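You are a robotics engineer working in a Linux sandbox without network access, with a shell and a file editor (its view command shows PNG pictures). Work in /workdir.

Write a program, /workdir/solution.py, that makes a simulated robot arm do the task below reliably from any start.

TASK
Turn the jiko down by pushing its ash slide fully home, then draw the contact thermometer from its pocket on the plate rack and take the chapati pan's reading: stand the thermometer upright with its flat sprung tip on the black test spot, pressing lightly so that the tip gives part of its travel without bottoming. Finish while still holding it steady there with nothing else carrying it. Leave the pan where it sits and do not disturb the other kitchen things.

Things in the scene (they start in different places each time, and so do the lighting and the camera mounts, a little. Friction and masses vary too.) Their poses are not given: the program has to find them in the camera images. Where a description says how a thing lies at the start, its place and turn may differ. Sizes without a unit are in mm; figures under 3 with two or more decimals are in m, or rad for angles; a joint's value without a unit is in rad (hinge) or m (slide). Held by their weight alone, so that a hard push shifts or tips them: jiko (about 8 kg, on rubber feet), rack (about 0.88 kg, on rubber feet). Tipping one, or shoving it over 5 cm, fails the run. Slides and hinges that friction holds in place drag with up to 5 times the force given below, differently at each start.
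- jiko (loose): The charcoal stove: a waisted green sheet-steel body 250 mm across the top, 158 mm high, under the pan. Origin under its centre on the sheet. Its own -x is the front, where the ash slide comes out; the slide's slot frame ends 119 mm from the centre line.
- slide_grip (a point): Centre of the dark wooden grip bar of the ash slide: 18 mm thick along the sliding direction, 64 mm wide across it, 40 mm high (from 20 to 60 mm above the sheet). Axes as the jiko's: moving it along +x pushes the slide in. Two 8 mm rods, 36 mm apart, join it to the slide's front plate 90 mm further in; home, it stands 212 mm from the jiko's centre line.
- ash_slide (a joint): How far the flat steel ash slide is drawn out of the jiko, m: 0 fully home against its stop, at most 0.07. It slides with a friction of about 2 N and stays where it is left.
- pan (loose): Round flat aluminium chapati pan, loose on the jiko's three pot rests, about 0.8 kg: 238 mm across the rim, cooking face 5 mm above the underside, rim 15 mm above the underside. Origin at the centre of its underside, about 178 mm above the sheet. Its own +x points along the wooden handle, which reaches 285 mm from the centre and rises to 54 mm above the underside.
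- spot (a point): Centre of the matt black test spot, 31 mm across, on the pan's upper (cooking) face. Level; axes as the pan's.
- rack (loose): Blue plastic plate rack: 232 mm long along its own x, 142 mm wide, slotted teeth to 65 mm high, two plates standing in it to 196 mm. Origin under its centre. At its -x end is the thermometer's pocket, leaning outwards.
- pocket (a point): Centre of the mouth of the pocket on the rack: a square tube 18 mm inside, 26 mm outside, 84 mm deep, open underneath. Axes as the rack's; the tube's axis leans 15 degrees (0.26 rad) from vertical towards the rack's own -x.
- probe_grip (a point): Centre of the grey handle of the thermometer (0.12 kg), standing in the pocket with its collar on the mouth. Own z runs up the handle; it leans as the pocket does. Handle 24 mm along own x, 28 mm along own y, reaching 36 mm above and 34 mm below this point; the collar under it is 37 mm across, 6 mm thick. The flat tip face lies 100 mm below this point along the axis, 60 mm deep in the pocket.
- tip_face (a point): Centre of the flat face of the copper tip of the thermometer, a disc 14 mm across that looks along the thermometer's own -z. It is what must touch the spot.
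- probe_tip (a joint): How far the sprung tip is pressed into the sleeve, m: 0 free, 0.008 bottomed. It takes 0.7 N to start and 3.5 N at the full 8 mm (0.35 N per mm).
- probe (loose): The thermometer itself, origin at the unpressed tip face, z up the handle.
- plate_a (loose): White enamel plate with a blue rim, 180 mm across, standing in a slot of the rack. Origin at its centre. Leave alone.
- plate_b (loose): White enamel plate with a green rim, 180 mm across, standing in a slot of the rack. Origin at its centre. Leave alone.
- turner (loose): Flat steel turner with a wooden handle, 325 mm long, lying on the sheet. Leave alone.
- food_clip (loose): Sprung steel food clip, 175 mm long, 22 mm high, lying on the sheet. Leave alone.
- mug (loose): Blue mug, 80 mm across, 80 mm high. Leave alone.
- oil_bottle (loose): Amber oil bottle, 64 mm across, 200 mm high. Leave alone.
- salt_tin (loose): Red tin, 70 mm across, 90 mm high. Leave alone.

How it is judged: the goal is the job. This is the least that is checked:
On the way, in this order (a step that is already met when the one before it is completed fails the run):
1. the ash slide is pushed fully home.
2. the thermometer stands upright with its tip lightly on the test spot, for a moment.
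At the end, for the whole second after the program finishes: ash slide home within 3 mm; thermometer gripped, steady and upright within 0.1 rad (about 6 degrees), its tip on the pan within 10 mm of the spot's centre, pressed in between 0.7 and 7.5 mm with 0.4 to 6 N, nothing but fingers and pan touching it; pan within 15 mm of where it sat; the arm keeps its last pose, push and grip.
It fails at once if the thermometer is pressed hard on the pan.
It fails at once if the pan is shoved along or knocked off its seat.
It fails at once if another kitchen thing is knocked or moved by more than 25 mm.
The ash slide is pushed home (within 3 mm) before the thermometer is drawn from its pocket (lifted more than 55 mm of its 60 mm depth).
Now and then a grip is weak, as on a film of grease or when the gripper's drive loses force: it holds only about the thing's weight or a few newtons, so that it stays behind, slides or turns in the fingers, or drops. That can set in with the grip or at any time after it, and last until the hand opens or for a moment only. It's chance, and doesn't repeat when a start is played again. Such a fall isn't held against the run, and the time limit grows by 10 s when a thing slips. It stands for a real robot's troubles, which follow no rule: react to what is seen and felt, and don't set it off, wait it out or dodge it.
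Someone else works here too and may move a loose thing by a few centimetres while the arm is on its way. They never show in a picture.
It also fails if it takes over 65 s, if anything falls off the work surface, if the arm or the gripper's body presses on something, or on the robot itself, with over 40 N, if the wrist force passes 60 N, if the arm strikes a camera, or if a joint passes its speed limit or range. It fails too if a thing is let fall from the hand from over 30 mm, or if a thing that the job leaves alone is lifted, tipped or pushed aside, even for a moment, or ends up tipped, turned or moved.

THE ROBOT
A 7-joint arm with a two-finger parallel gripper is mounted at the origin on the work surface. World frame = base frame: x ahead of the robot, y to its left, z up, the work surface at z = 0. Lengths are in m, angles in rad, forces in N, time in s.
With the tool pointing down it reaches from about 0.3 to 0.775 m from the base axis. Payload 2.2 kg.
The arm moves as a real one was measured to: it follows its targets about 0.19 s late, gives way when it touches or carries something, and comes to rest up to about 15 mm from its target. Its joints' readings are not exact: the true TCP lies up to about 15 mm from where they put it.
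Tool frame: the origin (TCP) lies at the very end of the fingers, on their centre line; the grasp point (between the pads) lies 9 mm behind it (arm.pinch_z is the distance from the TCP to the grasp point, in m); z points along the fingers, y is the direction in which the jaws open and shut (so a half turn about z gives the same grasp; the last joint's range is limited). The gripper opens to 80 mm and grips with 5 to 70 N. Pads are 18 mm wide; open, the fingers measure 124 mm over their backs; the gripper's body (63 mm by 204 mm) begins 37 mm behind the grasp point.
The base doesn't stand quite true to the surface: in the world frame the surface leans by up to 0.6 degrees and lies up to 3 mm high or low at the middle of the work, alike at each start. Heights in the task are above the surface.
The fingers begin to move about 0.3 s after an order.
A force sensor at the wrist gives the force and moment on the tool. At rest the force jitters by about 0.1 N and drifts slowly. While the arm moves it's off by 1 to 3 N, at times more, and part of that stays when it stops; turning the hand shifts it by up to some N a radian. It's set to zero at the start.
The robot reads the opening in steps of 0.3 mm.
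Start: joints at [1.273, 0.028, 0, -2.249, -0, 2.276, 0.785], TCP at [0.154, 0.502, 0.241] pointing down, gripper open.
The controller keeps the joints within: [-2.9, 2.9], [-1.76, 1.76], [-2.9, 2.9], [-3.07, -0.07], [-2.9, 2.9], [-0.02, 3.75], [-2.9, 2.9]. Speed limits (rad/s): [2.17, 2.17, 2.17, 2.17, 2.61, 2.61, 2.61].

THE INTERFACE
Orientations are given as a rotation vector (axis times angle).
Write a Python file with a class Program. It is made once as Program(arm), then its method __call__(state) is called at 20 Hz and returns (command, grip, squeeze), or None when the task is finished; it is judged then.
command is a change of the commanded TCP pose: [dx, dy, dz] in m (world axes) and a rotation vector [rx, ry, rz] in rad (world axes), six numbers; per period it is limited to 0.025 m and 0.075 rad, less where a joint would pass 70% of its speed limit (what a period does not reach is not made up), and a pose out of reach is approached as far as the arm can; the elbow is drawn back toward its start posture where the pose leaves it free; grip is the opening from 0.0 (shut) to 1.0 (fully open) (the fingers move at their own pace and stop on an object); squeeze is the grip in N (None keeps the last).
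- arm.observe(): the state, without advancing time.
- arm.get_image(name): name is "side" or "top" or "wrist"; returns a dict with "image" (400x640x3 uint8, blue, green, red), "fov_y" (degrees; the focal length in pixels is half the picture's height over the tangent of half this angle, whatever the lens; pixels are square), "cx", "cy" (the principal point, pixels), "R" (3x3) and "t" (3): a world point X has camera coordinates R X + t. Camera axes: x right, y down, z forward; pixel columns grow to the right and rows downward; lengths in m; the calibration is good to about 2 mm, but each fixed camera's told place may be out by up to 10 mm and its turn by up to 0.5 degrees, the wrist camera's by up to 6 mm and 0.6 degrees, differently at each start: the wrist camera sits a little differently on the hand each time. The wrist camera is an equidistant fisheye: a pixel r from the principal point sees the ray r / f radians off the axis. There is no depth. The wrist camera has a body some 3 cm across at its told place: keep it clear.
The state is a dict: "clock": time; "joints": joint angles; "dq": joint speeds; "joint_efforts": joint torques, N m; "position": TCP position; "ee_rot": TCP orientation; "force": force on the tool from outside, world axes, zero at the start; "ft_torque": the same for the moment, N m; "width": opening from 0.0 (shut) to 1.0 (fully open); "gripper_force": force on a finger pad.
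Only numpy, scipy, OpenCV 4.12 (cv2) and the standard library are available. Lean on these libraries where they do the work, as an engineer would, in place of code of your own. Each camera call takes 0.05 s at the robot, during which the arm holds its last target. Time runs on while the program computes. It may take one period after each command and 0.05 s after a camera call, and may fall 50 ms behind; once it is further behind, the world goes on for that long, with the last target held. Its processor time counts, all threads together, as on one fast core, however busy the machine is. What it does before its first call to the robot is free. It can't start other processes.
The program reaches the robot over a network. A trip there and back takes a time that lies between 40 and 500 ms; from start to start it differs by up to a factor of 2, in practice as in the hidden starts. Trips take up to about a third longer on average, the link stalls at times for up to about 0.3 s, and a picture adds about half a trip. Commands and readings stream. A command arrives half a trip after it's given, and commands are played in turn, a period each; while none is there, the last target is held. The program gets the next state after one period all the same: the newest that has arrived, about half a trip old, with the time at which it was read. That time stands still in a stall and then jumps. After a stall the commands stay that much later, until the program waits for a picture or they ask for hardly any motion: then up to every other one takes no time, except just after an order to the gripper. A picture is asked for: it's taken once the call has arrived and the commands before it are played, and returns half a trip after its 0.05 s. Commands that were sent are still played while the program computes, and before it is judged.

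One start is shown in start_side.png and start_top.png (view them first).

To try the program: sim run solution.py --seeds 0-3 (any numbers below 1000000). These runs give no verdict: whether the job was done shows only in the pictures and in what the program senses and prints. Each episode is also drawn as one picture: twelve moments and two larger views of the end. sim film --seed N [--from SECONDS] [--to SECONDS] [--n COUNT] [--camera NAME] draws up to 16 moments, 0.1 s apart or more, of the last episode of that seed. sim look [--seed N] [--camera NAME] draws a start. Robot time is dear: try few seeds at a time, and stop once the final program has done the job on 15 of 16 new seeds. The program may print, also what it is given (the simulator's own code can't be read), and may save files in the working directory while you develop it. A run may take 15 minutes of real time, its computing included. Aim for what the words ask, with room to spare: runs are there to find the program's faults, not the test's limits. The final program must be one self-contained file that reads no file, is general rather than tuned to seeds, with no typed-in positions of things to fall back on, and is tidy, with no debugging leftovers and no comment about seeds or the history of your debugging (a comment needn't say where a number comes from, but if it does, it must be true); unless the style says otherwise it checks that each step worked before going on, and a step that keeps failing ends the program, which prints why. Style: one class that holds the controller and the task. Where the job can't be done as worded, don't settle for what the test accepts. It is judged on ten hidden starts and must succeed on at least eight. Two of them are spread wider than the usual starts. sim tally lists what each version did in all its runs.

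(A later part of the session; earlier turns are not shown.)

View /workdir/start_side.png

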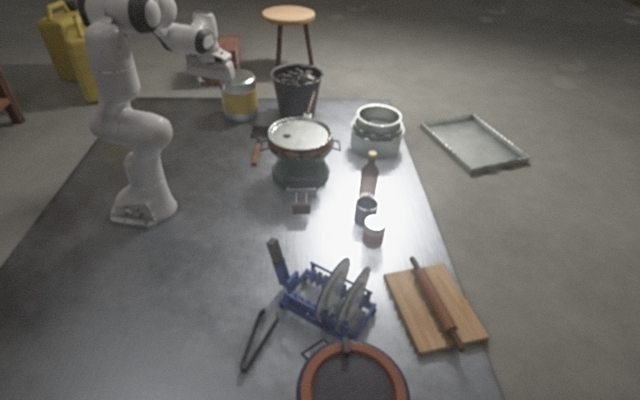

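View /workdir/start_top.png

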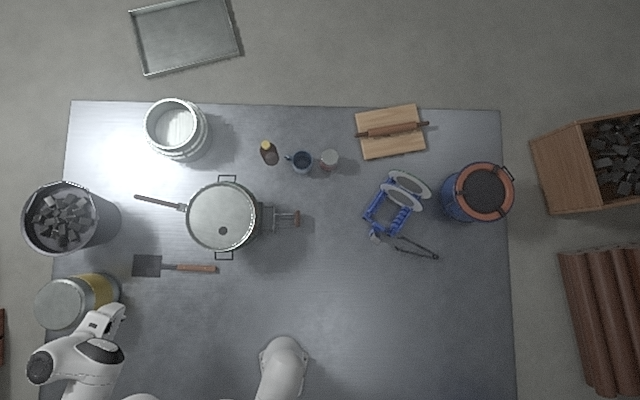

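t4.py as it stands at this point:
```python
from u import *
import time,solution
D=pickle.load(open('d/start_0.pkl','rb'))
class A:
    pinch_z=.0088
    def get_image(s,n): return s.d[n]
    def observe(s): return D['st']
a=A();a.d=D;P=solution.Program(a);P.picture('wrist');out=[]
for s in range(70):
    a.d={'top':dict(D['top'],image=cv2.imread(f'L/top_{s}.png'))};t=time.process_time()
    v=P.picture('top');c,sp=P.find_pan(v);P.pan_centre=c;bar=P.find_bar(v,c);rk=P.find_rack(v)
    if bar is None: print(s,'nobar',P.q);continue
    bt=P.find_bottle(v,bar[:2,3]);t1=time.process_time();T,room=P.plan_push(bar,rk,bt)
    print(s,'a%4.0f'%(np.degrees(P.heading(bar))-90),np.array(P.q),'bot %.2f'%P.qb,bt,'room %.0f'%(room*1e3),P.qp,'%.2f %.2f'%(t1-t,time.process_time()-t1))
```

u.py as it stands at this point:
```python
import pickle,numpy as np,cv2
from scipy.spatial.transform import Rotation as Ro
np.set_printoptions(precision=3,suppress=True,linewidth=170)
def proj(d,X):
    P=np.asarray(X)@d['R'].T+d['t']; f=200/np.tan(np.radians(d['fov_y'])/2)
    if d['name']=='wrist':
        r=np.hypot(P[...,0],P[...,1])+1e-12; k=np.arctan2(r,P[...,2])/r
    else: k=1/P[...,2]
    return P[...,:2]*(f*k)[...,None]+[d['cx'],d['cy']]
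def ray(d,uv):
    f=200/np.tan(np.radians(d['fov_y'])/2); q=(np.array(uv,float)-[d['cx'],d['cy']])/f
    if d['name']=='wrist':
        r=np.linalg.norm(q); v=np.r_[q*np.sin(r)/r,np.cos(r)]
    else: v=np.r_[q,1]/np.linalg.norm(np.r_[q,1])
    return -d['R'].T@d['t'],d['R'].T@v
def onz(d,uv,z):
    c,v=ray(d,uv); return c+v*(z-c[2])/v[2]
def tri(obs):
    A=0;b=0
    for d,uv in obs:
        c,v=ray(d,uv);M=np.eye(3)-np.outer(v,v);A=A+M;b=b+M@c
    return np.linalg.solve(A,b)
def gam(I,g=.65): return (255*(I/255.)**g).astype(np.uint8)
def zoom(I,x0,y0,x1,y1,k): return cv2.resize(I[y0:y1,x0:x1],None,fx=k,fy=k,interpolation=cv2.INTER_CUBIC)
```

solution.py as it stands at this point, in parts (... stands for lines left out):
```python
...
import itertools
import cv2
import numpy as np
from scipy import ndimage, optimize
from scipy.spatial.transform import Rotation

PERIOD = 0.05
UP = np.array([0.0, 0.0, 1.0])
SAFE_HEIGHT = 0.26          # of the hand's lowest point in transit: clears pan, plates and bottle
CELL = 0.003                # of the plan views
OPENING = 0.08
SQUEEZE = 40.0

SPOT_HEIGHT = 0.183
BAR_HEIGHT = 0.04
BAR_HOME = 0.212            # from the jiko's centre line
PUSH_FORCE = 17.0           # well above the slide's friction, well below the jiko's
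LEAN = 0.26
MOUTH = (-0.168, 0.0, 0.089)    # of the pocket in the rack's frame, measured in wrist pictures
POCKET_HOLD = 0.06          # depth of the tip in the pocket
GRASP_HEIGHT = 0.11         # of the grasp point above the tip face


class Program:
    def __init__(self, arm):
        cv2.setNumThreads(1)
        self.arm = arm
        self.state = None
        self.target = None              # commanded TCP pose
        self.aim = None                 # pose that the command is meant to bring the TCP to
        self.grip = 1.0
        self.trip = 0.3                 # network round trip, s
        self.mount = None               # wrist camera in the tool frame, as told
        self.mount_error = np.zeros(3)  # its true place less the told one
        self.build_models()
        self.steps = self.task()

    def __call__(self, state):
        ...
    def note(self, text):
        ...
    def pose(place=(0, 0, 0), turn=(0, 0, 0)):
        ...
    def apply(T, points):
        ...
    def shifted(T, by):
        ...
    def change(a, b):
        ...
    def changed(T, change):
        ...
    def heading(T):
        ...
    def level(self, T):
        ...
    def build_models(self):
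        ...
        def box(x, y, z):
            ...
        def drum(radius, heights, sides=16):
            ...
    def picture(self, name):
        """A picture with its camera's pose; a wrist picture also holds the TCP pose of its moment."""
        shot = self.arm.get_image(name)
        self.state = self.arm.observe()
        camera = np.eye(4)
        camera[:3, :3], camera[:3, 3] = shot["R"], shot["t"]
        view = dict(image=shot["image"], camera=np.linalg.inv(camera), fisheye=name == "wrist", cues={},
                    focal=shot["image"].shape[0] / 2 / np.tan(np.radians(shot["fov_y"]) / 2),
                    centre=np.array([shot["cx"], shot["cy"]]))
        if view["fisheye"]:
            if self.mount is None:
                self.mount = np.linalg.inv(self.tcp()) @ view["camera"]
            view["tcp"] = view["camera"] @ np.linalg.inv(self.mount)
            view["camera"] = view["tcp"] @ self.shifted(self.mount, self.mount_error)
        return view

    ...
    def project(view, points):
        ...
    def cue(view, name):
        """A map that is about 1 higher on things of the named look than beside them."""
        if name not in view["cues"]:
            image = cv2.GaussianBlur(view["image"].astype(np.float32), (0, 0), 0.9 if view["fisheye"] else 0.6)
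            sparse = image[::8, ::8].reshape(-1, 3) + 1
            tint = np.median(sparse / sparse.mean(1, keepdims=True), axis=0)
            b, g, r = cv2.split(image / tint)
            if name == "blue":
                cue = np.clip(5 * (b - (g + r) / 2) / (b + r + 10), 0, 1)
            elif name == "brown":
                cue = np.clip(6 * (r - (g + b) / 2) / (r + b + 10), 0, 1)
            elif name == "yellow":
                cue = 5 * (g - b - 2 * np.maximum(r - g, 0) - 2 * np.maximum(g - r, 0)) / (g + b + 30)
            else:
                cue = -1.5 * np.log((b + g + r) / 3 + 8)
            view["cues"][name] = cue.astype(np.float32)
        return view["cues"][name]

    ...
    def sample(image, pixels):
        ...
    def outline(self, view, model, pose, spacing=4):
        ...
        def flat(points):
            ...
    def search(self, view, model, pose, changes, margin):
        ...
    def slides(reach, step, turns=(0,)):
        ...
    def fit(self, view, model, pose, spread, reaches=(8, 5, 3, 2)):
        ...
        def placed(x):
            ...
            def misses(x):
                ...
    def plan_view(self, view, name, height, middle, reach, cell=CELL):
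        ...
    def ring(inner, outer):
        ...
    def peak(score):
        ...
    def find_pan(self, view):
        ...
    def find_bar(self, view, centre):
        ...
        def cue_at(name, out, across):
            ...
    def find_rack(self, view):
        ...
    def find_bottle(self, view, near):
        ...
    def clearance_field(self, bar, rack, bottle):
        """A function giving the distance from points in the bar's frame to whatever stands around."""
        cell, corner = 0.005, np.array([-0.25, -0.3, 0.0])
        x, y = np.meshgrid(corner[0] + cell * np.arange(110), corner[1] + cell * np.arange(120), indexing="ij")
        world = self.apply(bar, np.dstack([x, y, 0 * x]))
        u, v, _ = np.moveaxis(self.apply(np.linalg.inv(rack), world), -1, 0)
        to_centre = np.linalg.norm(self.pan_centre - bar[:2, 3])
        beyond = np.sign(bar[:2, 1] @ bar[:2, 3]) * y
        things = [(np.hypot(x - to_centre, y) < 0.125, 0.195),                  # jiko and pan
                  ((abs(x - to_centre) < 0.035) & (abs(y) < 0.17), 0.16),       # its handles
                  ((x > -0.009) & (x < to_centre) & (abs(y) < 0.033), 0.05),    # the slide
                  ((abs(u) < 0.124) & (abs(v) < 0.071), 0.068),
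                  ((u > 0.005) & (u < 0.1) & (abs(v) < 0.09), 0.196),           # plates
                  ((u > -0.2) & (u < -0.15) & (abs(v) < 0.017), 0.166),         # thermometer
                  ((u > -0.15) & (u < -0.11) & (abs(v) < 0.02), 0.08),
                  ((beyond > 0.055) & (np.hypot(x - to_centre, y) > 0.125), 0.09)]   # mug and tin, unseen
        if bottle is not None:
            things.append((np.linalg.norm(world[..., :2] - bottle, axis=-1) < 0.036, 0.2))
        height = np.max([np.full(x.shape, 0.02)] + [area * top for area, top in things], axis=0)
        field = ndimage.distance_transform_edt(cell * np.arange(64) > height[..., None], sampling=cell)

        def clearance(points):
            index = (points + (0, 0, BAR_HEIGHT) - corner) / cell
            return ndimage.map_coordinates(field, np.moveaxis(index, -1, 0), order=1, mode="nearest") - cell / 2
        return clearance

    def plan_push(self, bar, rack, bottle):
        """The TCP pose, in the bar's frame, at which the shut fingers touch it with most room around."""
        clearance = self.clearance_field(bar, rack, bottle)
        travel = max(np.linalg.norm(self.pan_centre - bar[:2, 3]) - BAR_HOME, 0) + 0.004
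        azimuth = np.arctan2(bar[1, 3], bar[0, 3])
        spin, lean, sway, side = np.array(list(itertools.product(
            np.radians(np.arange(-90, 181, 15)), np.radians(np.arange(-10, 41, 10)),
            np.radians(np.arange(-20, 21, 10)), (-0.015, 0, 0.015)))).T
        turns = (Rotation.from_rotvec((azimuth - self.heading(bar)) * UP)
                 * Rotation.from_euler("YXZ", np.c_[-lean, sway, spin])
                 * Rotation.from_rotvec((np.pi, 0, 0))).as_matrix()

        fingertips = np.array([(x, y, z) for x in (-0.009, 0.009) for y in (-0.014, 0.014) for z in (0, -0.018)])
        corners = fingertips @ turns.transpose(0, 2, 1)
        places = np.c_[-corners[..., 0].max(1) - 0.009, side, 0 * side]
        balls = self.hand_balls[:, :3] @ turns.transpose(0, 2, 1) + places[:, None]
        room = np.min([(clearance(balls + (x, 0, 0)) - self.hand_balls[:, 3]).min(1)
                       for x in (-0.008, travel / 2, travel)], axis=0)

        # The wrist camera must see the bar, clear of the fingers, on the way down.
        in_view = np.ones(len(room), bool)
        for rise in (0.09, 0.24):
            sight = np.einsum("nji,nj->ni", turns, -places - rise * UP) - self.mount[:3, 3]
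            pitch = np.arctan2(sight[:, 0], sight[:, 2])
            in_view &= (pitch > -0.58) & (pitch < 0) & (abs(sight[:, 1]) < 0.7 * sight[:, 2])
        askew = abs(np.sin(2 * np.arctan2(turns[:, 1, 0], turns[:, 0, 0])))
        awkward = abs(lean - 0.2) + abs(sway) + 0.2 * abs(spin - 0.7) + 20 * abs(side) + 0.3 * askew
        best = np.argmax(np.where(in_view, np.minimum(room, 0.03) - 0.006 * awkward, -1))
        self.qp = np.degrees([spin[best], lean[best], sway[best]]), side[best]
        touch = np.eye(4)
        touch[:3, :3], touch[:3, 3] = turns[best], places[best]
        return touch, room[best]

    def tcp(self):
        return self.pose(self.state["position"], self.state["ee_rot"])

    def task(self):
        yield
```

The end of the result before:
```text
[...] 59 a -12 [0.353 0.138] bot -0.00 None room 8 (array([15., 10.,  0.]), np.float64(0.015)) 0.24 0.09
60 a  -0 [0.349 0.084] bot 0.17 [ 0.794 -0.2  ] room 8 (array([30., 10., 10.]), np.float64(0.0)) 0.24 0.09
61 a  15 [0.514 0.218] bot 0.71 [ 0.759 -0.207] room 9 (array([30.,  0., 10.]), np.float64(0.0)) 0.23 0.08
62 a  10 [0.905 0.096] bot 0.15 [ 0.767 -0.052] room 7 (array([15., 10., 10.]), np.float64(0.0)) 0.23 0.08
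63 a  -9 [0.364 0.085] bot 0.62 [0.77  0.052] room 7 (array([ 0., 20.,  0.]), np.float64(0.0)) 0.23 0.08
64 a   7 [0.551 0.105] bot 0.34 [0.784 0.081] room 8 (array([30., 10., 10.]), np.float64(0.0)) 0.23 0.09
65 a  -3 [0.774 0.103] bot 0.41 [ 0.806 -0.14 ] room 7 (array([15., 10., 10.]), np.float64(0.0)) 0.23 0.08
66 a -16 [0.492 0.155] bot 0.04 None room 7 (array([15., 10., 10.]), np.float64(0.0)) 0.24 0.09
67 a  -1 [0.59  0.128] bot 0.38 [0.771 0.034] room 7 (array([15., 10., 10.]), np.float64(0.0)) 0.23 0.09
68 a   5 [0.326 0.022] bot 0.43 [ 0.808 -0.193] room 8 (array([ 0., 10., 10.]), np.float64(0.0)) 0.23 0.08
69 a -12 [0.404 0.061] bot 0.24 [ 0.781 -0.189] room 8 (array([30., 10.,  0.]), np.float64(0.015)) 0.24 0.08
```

```bash
cd /workdir; python3 - <<'E'
s=open('solution.py').read()
s=s.replace('''((x > -0.009) & (x < to_centre) & (abs(y) < 0.033), 0.05),    # the slide''','''((x > 0.09) & (x < to_centre) & (abs(y) < 0.07), 0.06),       # the slide''')
s=s.replace("5 * (g - b - 2 * np.maximum(r - g, 0) - 2 * np.maximum(g - r, 0)) / (g + b + 30)","5 * (g - b - abs(r - g)) / (g + b + 30)")
open('solution.py','w').write(s)
E
python3 t4.py | cut -c1-8,22-; python3 -c "
import cv2,numpy as np
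I=[cv2.resize(cv2.imread(f'L/top_{i}.png')[110:200,240:380],None,fx=3,fy=3,interpolation=cv2.INTER_CUBIC) for i in (9,19,28,39,45,46,49,51,11,14,23,25)]
cv2.imwrite('m.png',np.vstack([np.hstack(I[k:k+4]) for k in range(0,12,4)]))"
```

View /workdir/m.png

```text
0 a   7  bot 0.73 [ 0.794 -0.162] room 24 (array([15., 10., 20.]), np.float64(0.0)) 0.25 0.10
1 a  19  bot 0.62 [ 0.788 -0.085] room 23 (array([-60.,  20.,  10.]), np.float64(0.015)) 0.22 0.08
2 a  -0  bot 0.61 [ 0.767 -0.191] room 22 (array([15., 10., 20.]), np.float64(0.0)) 0.22 0.08
3 a  -8  bot 0.51 [0.829 0.06 ] room 24 (array([ 0., 10., 20.]), np.float64(0.0)) 0.23 0.08
4 a -15  bot 0.63 [ 0.825 -0.017] room 3 (array([75., 10.,  0.]), np.float64(0.0)) 0.22 0.08
5 a -18  bot 0.55 [ 0.815 -0.081] room 22 (array([105.,  20.,   0.]), np.float64(0.015)) 0.23 0.08
6 a  -8  bot 0.65 [ 0.769 -0.135] room 12 (array([105.,  20.,   0.]), np.float64(0.015)) 0.22 0.08
7 a -26  bot 0.63 [0.819 0.014] room 22 (array([105.,  20.,   0.]), np.float64(0.015)) 0.23 0.08
8 a   3  bot 0.74 [ 0.762 -0.023] room 26 (array([15., 20., 20.]), np.float64(0.015)) 0.23 0.09
9 a  17  bot 0.45 [ 0.794 -0.192] room 3 (array([ 30., -10.,   0.]), np.float64(0.0)) 0.22 0.09
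10 a   2] bot 0.80 [ 0.844 -0.071] room 27 (array([15., 20., 20.]), np.float64(0.015)) 0.23 0.08
11 a   3] bot -0.01 None room 24 (array([ 0., 10., 20.]), np.float64(0.0)) 0.23 0.08
12 a  24] bot 0.65 [ 0.752 -0.05 ] room 25 (array([15., 10., 20.]), np.float64(0.0)) 0.23 0.08
13 a  14] bot 0.51 [ 0.818 -0.148] room 23 (array([15., 10., 20.]), np.float64(0.0)) 0.23 0.09
14 a -14] bot 0.07 None room 24 (array([ 0., 10., 20.]), np.float64(0.0)) 0.22 0.09
15 a -14] bot 0.49 [ 0.761 -0.   ] room 26 (array([165.,   0.,  20.]), np.float64(0.015)) 0.22 0.08
16 a   2] bot 0.66 [ 0.781 -0.209] room 23 (array([120.,  20.,  10.]), np.float64(0.015)) 0.22 0.08
17 a  15] bot 0.61 [ 0.76 -0.09] room 28 (array([30., 20., 20.]), np.float64(0.015)) 0.22 0.08
18 a  -6] bot 0.60 [0.808 0.035] room 23 (array([120.,  20.,  10.]), np.float64(0.015)) 0.23 0.08
19 a  -2] bot 0.43 [ 0.788 -0.188] room 26 (array([ 0., 30., 10.]), np.float64(0.015)) 0.22 0.08
20 a  -0] bot 0.59 [ 0.743 -0.185] room 26 (array([15., 30., 10.]), np.float64(0.015)) 0.23 0.08
21 a  -4] bot 0.46 [ 0.761 -0.169] room 27 (array([15., 20., 20.]), np.float64(0.015)) 0.22 0.08
22 a  15] bot 0.60 [ 0.801 -0.044] room 25 (array([30.,  0., 20.]), np.float64(0.0)) 0.22 0.08
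23 a -28] bot 0.03 None room 27 (array([ 0., 30., 10.]), np.float64(0.015)) 0.22 0.08
24 a -19] bot 0.69 [ 0.81  -0.103] room 26 (array([ 0., 30., 10.]), np.float64(0.015)) 0.22 0.10
25 a   4] bot 0.05 None room 24 (array([ 0., 10., 20.]), np.float64(0.0)) 0.22 0.08
26 a  23] bot 0.77 [ 0.79  -0.078] room 23 (array([-30.,  20.,  10.]), np.float64(0.015)) 0.22 0.09
27 a -13] bot 0.70 [ 0.803 -0.175] room 24 (array([ 0., 10., 20.]), np.float64(0.015)) 0.23 0.08
28 a  -4] bot 0.47 [ 0.812 -0.151] room 19 (array([120.,  20.,   0.]), np.float64(0.015)) 0.22 0.08
29 a -19] bot 0.03 None room 29 (array([ 0., 30., 10.]), np.float64(0.015)) 0.22 0.08
30 a  -3] bot 0.62 [ 0.777 -0.017] room 27 (array([15., 20., 20.]), np.float64(0.015)) 0.22 0.09
31 a  -0] bot 0.55 [ 0.779 -0.152] room 21 (array([105.,  20.,  10.]), np.float64(0.015)) 0.23 0.09
32 a -16] bot 0.67 [0.825 0.047] room 22 (array([105.,  20.,   0.]), np.float64(0.015)) 0.23 0.09
33 a  17] bot 0.72 [0.828 0.036] room 25 (array([30.,  0., 20.]), np.float64(0.015)) 0.22 0.09
34 a  -9] bot 0.01 None room 23 (array([-45.,  20.,  10.]), np.float64(0.0)) 0.23 0.08
35 a  -3] bot 0.56 [0.719 0.019] room 26 (array([15., 10., 20.]), np.float64(0.015)) 0.22 0.08
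36 a  -9] bot 0.65 [ 0.766 -0.047] room 26 (array([ 0., 30., 10.]), np.float64(0.015)) 0.22 0.08
37 a -21] bot 0.84 [ 0.809 -0.054] room 27 (array([165.,   0.,  20.]), np.float64(0.015)) 0.22 0.08
38 a  -8] bot 0.61 [ 0.801 -0.234] room 14 (array([105.,  20.,  10.]), np.float64(0.015)) 0.22 0.08
39 a   1] bot 0.47 [ 0.804 -0.038] room 24 (array([ 0., 10., 20.]), np.float64(0.0)) 0.22 0.08
40 a -16] bot 0.77 [0.773 0.038] room 27 (array([165.,   0.,  20.]), np.float64(0.015)) 0.22 0.08
41 a -15] bot 0.59 [ 0.771 -0.188] room 22 (array([120.,  20.,   0.]), np.float64(0.015)) 0.22 0.08
42 a  16] bot 0.45 [0.792 0.019] room 24 (array([180.,  10.,  20.]), np.float64(0.015)) 0.22 0.08
43 a  25] bot 0.68 [0.787 0.076] room 21 (array([30.,  0., 20.]), np.float64(0.0)) 0.22 0.08
44 a  18] bot 0.63 [ 0.756 -0.041] room 23 (array([ 0., 10., 20.]), np.float64(0.0)) 0.22 0.08
45 a -14] bot 0.03 None room -7 (array([105.,  20., -10.]), np.float64(0.015)) 0.22 0.08
46 a  -2] bot 0.70 [0.845 0.034] room -8 (array([120.,  10., -10.]), np.float64(0.015)) 0.22 0.08
47 a -23] bot 0.47 [ 0.762 -0.102] room 18 (array([90., 20.,  0.]), np.float64(0.015)) 0.22 0.08
48 a   4] bot 0.69 [ 0.792 -0.169] room 22 (array([30., 10., 20.]), np.float64(0.015)) 0.22 0.08
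49 a -19] bot 0.36 [0.795 0.059] room 22 (array([120.,  20.,   0.]), np.float64(0.015)) 0.22 0.08
50 a  20] bot 0.78 [ 0.845 -0.113] room 23 (array([30.,  0., 20.]), np.float64(0.015)) 0.23 0.08
51 a -15] bot 0.46 [ 0.792 -0.219] room 27 (array([165.,   0.,  20.]), np.float64(0.015)) 0.22 0.08
52 a  -0] bot 0.71 [ 0.728 -0.194] room 24 (array([ 0., 10., 20.]), np.float64(0.0)) 0.22 0.08
53 a -17] bot 0.56 [0.806 0.045] room 23 (array([105.,  20.,   0.]), np.float64(0.015)) 0.22 0.10
54 a  21] bot 0.52 [0.807 0.018] room 26 (array([180.,   0.,  20.]), np.float64(0.015)) 0.22 0.08
55 a  18] bot 0.68 [0.813 0.031] room 21 (array([15., 10., 20.]), np.float64(0.0)) 0.22 0.08
56 a -10] bot 0.52 [ 0.825 -0.17 ] room 22 (array([120.,  20.,   0.]), np.float64(0.015)) 0.23 0.08
57 a  17] bot 0.76 [ 0.756 -0.112] room 25 (array([30.,  0., 20.]), np.float64(0.015)) 0.23 0.08
58 a  16] bot 0.34 [0.786 0.032] room 23 (array([15., 10., 20.]), np.float64(0.0)) 0.23 0.09
59 a -12] bot 0.03 None room 24 (array([ 0., 10., 20.]), np.float64(0.015)) 0.23 0.09
60 a  -0] bot 0.43 [ 0.791 -0.197] room 17 (array([-75.,  20.,  10.]), np.float64(0.0)) 0.23 0.09
61 a  15] bot 0.79 [ 0.759 -0.204] room 25 (array([30.,  0., 20.]), np.float64(0.015)) 0.23 0.09
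62 a  10] bot 0.49 [ 0.767 -0.052] room 24 (array([ 0., 10., 20.]), np.float64(0.0)) 0.23 0.11
63 a  -9] bot 0.73 [0.767 0.052] room 27 (array([165.,   0.,  20.]), np.float64(0.015)) 0.23 0.09
64 a   7] bot 0.54 [0.775 0.081] room 25 (array([15., 10., 20.]), np.float64(0.0)) 0.23 0.09
65 a  -3] bot 0.63 [ 0.806 -0.14 ] room 24 (array([ 0., 10., 20.]), np.float64(0.0)) 0.23 0.09
66 a -16] bot 0.09 None room 23 (array([ 0., 10., 20.]), np.float64(0.0)) 0.23 0.09
67 a  -1] bot 0.61 [0.771 0.034] room 27 (array([15., 10., 20.]), np.float64(0.015)) 0.23 0.09
68 a   5] bot 0.61 [ 0.808 -0.193] room 23 (array([ 0., 10., 20.]), np.float64(0.0)) 0.24 0.09
69 a -12] bot 0.49 [ 0.781 -0.189] room 21 (array([105.,  20.,  10.]), np.float64(0.015)) 0.23 0.09
```

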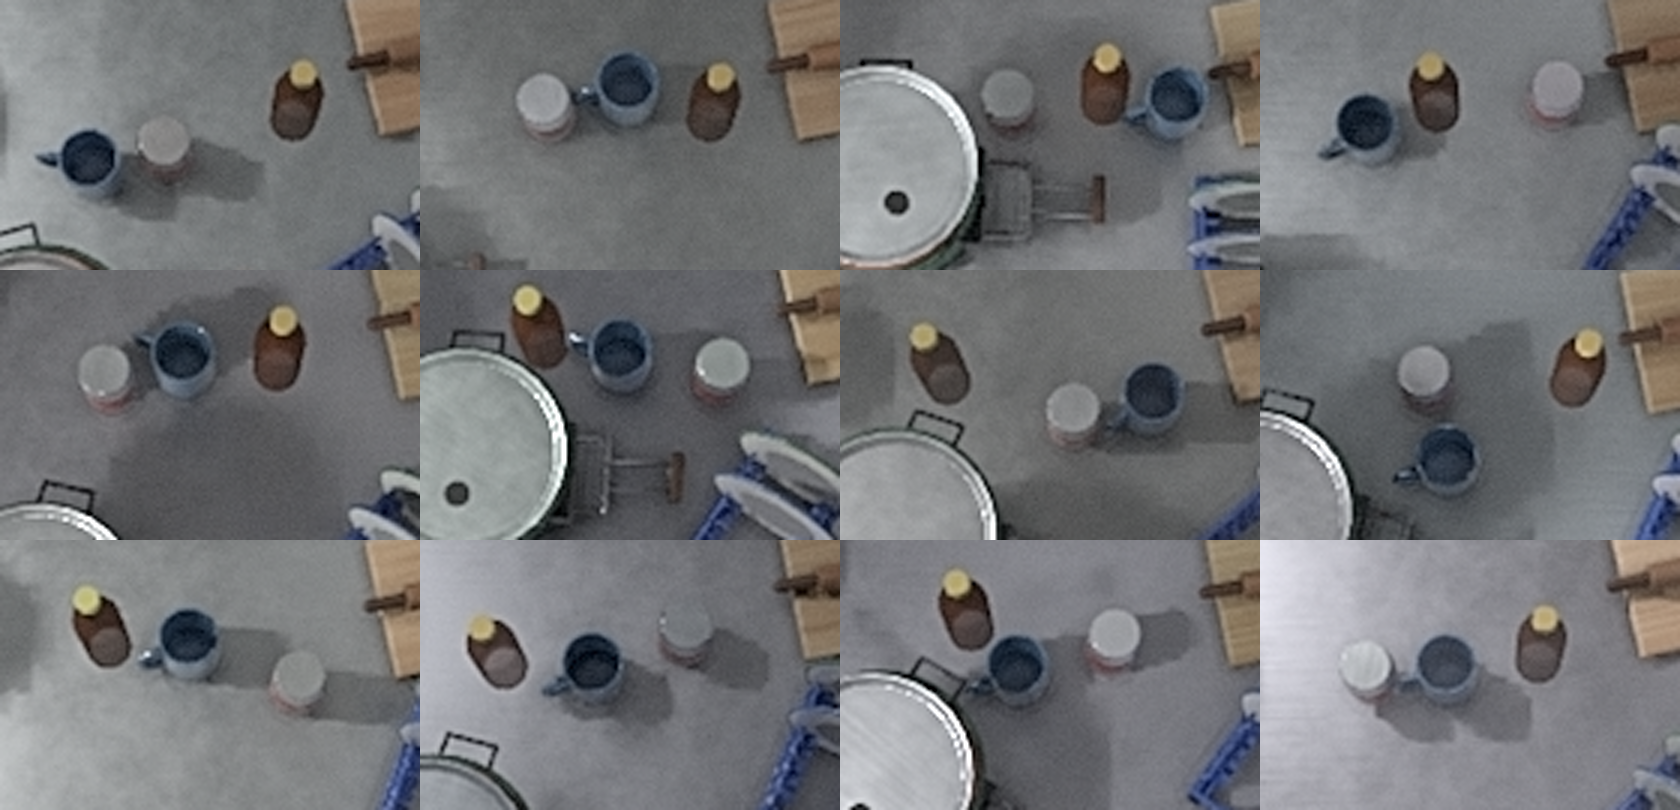

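```bash
cd /workdir; python3 - <<'E'
s=open('solution.py').read()
s=s[:s.index("    def tcp(self):")]
s=s.replace('''        shot = self.arm.get_image(name)
        self.state = self.arm.observe()
''','''        asked = self.state["clock"]
        shot = self.arm.get_image(name)
        self.state = self.arm.observe()
        self.waits.append(self.state["clock"] - asked)
''')
s=s.replace('''        self.aim = None                 # pose that the command is meant to bring the TCP to
''','').replace('''        self.trip = 0.3                 # network round trip, s
''','''        self.waits = []                 # how long the pictures took: a measure of the network's delay
''')
s=s.replace("np.arange(-90, 181, 15)","np.arange(-75, 166, 15)").replace("np.minimum(room, 0.03) - 0.006","np.minimum(room, 0.022) - 0.008").replace("(-0.008, travel / 2, travel)","(-PUSH_GAP, travel / 2, travel)")
s=s.replace("PUSH_FORCE =","PUSH_GAP = 0.011            # between the fingers and the bar as they come down\nPUSH_FORCE =")
s=s.replace("SAFE_HEIGHT = 0.26          # of the hand's lowest point in transit: clears pan, plates and bottle","SAFE_HEIGHT = 0.28          # of the TCP in transit: clears pan, plates and bottle")
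s+='''    # ------------------------------------------------------------------ motion

    def tcp(self):
        return self.pose(self.state["position"], self.state["ee_rot"])

    def command(self, pose):
        step, self.target = self.change(self.target, pose), pose
        return step

    def hold(self, seconds):
        for _ in range(round(seconds / PERIOD)):
            yield np.zeros(6)

    def rest(self):
        """Hold until the readings show the arm at rest after the last command."""
        start = self.state["clock"]
        earliest = start + np.median(self.waits) / 1.5 + 0.3
        while self.state["clock"] < earliest or (abs(self.state["dq"]).max() > 0.03
                                                 and self.state["clock"] < earliest + 0.8):
            yield np.zeros(6)

    def move(self, goal, speed=0.3, until=None):
        """Take the target straight to the goal, at that mean speed. Returns whether `until` cut it short."""
        def split(T):
            # The heading is counted within the last joint's range, so the hand never turns through its stop.
            middle = np.arctan2(T[1, 3], T[0, 3]) + np.pi / 4
            jaws = np.arctan2(T[0, 1], -T[1, 1])
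            heading = middle + (jaws - middle + np.pi) % (2 * np.pi) - np.pi
            return heading, self.pose(turn=-heading * UP) @ T

        start = self.target
        (first, upright), (last, final) = split(start), split(goal)
        tilt, shift = np.r_[0, 0, 0, self.change(upright, final)[3:]], goal[:3, 3] - start[:3, 3]
        way, turn = np.linalg.norm(shift), np.hypot(last - first, np.linalg.norm(tilt))
        count = int(max(way / speed, 2 * np.sqrt(way), turn / 0.9, 0.1) / PERIOD) + 1
        for u in np.arange(1, count + 1) / count:
            if until and until():
                return True
            u = u * u * (3 - 2 * u)
            pose = self.pose(turn=(first + u * (last - first)) * UP) @ self.changed(upright, u * tilt)
            pose[:3, 3] = start[:3, 3] + u * shift
            yield self.command(pose)
        return False

    def travel(self, goal, height=SAFE_HEIGHT):
        """Up, across above everything, and down to the goal."""
        if self.target[2, 3] < height - 0.02:
            yield from self.move(self.shifted(self.target, (height - self.target[2, 3]) * UP))
        yield from self.move(self.shifted(goal, max(height - goal[2, 3], 0) * UP))
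        if goal[2, 3] < height:
            yield from self.move(goal)

    def relative(self, now, goal):
        """The target that takes the TCP from `now`, where the present target leaves it, to the goal."""
        return self.changed(self.target, self.change(now, goal))

    def look(self):
        yield from self.hold(0.35)
        return self.picture("wrist")

    def mean_force(self, seconds=0.3):
        readings = []
        for step in self.hold(seconds):
            yield step
            readings.append(self.state["force"])
        return np.mean(readings, axis=0)

    # ------------------------------------------------------------------ the task

    def task(self):
        self.target = self.tcp()
        self.calibrate_camera(self.picture("wrist"))
        yield from self.survey()
        yield from self.close_slide()
        yield from self.draw_thermometer()
        yield from self.take_reading()

    def calibrate_camera(self, view):
        """Correct the wrist camera's place on the hand by where it sees the open finger pads."""
        changes = np.array([np.r_[view["tcp"][:3, :2] @ step[:2], 0, 0, 0] for step in self.slides(0.009, 0.001)])
        pads = self.search(view, self.pad_model, view["tcp"], changes, 0.001)
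        pads, share = self.fit(view, self.pad_model, pads, (0.004, 0.004, 0.004, 1e-4, 1e-4, 0.005), (4, 3, 2))
        error = -(np.linalg.inv(view["tcp"]) @ pads)[:3, 3]
        self.note(f"camera {error*1e3} {share:.2f}")
        if share > 0.45 and np.linalg.norm(self.mount_error + error) < 0.012:
            self.mount_error += error

    def survey(self):
        for _ in range(3):
            view = self.picture("top")
            pan, self.rack = self.find_pan(view), self.find_rack(view)
            if pan is not None and self.rack is not None:
                self.pan_centre, spot = pan
                self.spot = self.pose((*spot, SPOT_HEIGHT))
                self.bar = self.find_bar(view, self.pan_centre)
                if self.bar is not None:
                    self.bottle = self.find_bottle(view, self.bar[:2, 3])
                    return
            yield from self.hold(0.2)
        raise RuntimeError("the top camera does not show the pan, the slide's grip and the rack")

    def see_bar(self, view, bar, reach):
        bar = self.search(view, self.bar_model, bar, self.slides(reach, 0.004), 0.004)
        bar, share = self.fit(view, self.bar_model, bar, (0.01, 0.01, 0.008, 0.005, 0.005, 0.04))
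        self.note(f"bar {bar[:3,3]*1e3} {self.heading(bar):.3f} {share:.2f}")
        return self.level(bar) if share > 0.45 else None

    def close_slide(self):
        self.grip = 0.0
        touch, room = self.plan_push(self.bar, self.rack, self.bottle)
        stroke = np.linalg.norm(self.pan_centre - self.bar[:2, 3]) - BAR_HOME
        self.note(f"plan {self.qp} room {room:.3f} stroke {stroke:.3f} bar {self.bar[:3,3]*1e3} {self.heading(self.bar):.3f}")
        ready = self.shifted(touch, (-PUSH_GAP, 0, 0))
        yield from self.travel(self.bar @ self.shifted(ready, 0.24 * UP))
        view = yield from self.look()
        bar = self.see_bar(view, self.bar, 0.06)
        yield from self.move(bar @ self.shifted(ready, 0.08 * UP))
        view = yield from self.look()
        bar = self.see_bar(view, bar, 0.04)
        yield from self.move(self.relative(view["tcp"], bar @ ready), 0.1)
        yield from self.rest()
        self.note(f"ready {self.change(bar @ ready, self.tcp())*1e3}")
        inward, idle, start = bar[:3, 0], self.state["force"], self.target
        while (idle - self.state["force"]) @ inward < PUSH_FORCE and (self.target - start)[:3, 3] @ inward < stroke + 0.04:
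            yield self.command(self.shifted(self.target, 0.02 * PERIOD * inward))
        yield from self.rest()
        self.note(f"pushed {(self.tcp() - bar @ touch)[:3, 3] @ inward:.4f} force {(idle - self.state['force']) @ inward:.1f}")
        yield from self.move(self.shifted(self.tcp(), -0.012 * inward))
        yield from self.move(self.shifted(self.target, 0.08 * UP))
        view = yield from self.look()
        self.see_bar(view, self.shifted(bar, stroke * inward), 0.02)

    def see_rack(self, view, rack, reach):
        rack = self.search(view, self.rack_model, rack, self.slides(reach, 0.006, np.arange(-2, 3) * 0.08), 0.005)
        rack, share = self.fit(view, self.rack_model, rack, (0.01, 0.01, 0.01, 0.01, 0.01, 0.05), (10, 6, 4, 3, 2))
        self.note(f"rack {(rack@self.seat)[:3,3]*1e3} {Rotation.from_matrix(rack[:3,:3]).as_rotvec()} {share:.2f}")
        return rack if share > 0.45 else None

    def draw_thermometer(self):
        yield from self.move(self.shifted(self.target, (SAFE_HEIGHT - self.target[2, 3]) * UP))
        self.grip = 1.0
        yield from self.travel(self.shifted(self.rack @ self.seat @ self.grasp, 0.14 * UP))
        view = yield from self.look()
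        rack = self.see_rack(view, self.rack, 0.06)
        yield from self.move(rack @ self.seat @ self.shifted(self.grasp, 0.05 * UP))
        view = yield from self.look()
        rack = self.see_rack(view, rack, 0.036)
        probe, share = self.fit(view, self.head, rack @ self.seat, (0.002, 0.002, 0.002, 0.01, 0.01, 0.1), (5, 3, 2))
        self.note(f"probe {self.change(rack @ self.seat, probe)*1e3} {share:.2f}")
        yield from self.move(self.relative(view["tcp"], probe @ self.grasp), 0.1)
        view = yield from self.look()
        probe, share = self.fit(view, self.head, probe, (0.003, 0.003, 0.002, 0.01, 0.01, 0.05), (8, 5, 3, 2))
        self.note(f"at grasp {self.change(probe @ self.grasp, view['tcp'])*1e3} {share:.2f}")
        self.grip = 0.0
        yield from self.hold(1.2)
        yield from self.rest()
        self.note(f"width {self.state['width']*80:.1f}")
        self.picture("wrist")
        yield from self.move(self.shifted(self.target, 0.035 * probe[:3, 2]), 0.05)
        yield from self.look()
        yield from self.move(self.shifted(self.target, 0.05 * probe[:3, 2]), 0.08)
        yield from self.look()

    def take_reading(self):
        stand = self.pose(self.spot[:3, 3], np.arctan2(self.spot[1, 3], self.spot[0, 3]) * UP)
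        yield from self.travel(self.shifted(stand, 0.06 * UP) @ self.grasp, 0.345)
        view = yield from self.look()
        yield from self.move(self.shifted(stand, 0.03 * UP) @ self.grasp)
        view = yield from self.look()
        yield from self.rest()
        idle = yield from self.mean_force()
        while self.state["force"][2] - idle[2] < 2.0 and self.target[2, 3] > 0.25:
            yield self.command(self.shifted(self.target, -0.005 * PERIOD * UP))
        yield from self.look()
        yield from self.hold(1)
'''
open('solution.py','w').write(s)
E
cat > dev.py <<'E'
import pickle,glob,os,time
exec(open('/workdir/solution.py').read())
np.set_printoptions(precision=2,suppress=True,linewidth=170)
Base=Program
class Program(Base):
    def __init__(s,arm):
        s.log=[];s.views=[];s.fits=[];super().__init__(arm)
    def __call__(s,st):
        try: r=super().__call__(st)
        except Exception:
            import traceback;print(traceback.format_exc());r=None
        s.log.append((st,s.target.copy(),s.grip))
        if r is None:
            name='d/run_%03d_%d.pkl'%(len(glob.glob('d/run_*')),os.getpid());print(name,'wait %.2f'%np.median(s.waits))
            for v in s.views: v['cues']={}
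            pickle.dump((s.log,s.views,s.fits),open(name,'wb'))
        return r
    def picture(s,name):
        v=super().picture(name);v['n']=len(s.views);v['clock']=s.state['clock'];s.views.append(v);return v
    def fit(s,view,model,pose,*a,**k):
        r=super().fit(view,model,pose,*a,**k);s.fits.append((view['n'],model,pose,r));return r
E
cat > show.py <<'E'
from u import *
import sys,glob,solution
class A: pinch_z=.0088
P=solution.Program(A())
def load(n): return pickle.load(open(glob.glob('d/run_%03d_*'%n)[0],'rb'))
def tile(v,fits,k=1.,crop=(0,0,640,400)):
    I=zoom(gam(v['image']),*crop,k)
    for n,m,p0,(p,sh) in fits:
        if n==v['n']:
            for u in P.project(v,P.apply(p,P.outline(v,m,p,5)[0])): cv2.circle(I,tuple(np.int32((u+.5-crop[:2])*k)),1,(0,255,255),-1)
    cv2.putText(I,'%d %.1f'%(v['n'],v['clock']),(5,20),0,.6,(0,0,255),2);return I
def grid(I,c):
    I=I+[I[0]*0]*(-len(I)%c);cv2.imwrite('m.png',np.vstack([np.hstack(I[k:k+c]) for k in range(0,len(I),c)]))
if __name__=='__main__':
    log,views,fits=load(int(sys.argv[1]));grid([tile(v,fits) for v in views],3)
E
sim run dev.py --seeds 0; python3 show.py 0
```

View /workdir/m.png

```text
seed 0: ran (39.54 s, 0.55 s of it while the program computed)
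  peaks (forces smoothed over 0.04 s; joint_speed as a share of its limit): {'wrist_N': 9.36, 'joint_speed': 0.37}
  printed:
      0.1 s  camera [ 3.78 -1.36  1.15] 0.73
      0.3 s  plan (array([15., 10., 20.]), np.float64(0.015)) room 0.023 stroke 0.039 bar [663.52 -68.66  40.  ] 1.710
      4.4 s  bar [648.27 -82.97  26.08] 1.717 1.00
      5.8 s  bar [651.09 -75.68  33.17] 1.734 0.87
      7.7 s  ready [  0.62   0.87   7.62   9.37 -19.4   15.07]
     12.1 s  pushed 0.0464 force 8.0
     13.7 s  bar [643.3  -28.14  28.22] 1.735 0.95
     16.7 s  rack [ 383.87 -354.38   41.42] [-0.01 -0.01 -0.07] 0.71
     17.8 s  rack [ 387.87 -351.48   43.88] [-0.01  0.   -0.06] 0.83
     17.8 s  probe [-1.47 -0.22 -3.84 -2.33 -3.79 -0.84] 0.93
     19.0 s  at grasp [-3.15  2.63 -1.13  1.22  7.04 -6.03] 0.94
     20.6 s  width 27.7
    d/run_000_6989.pkl wait 0.18
seed 0 drawn, picture: /workdir/pics/film_4_0.png
1 run
```

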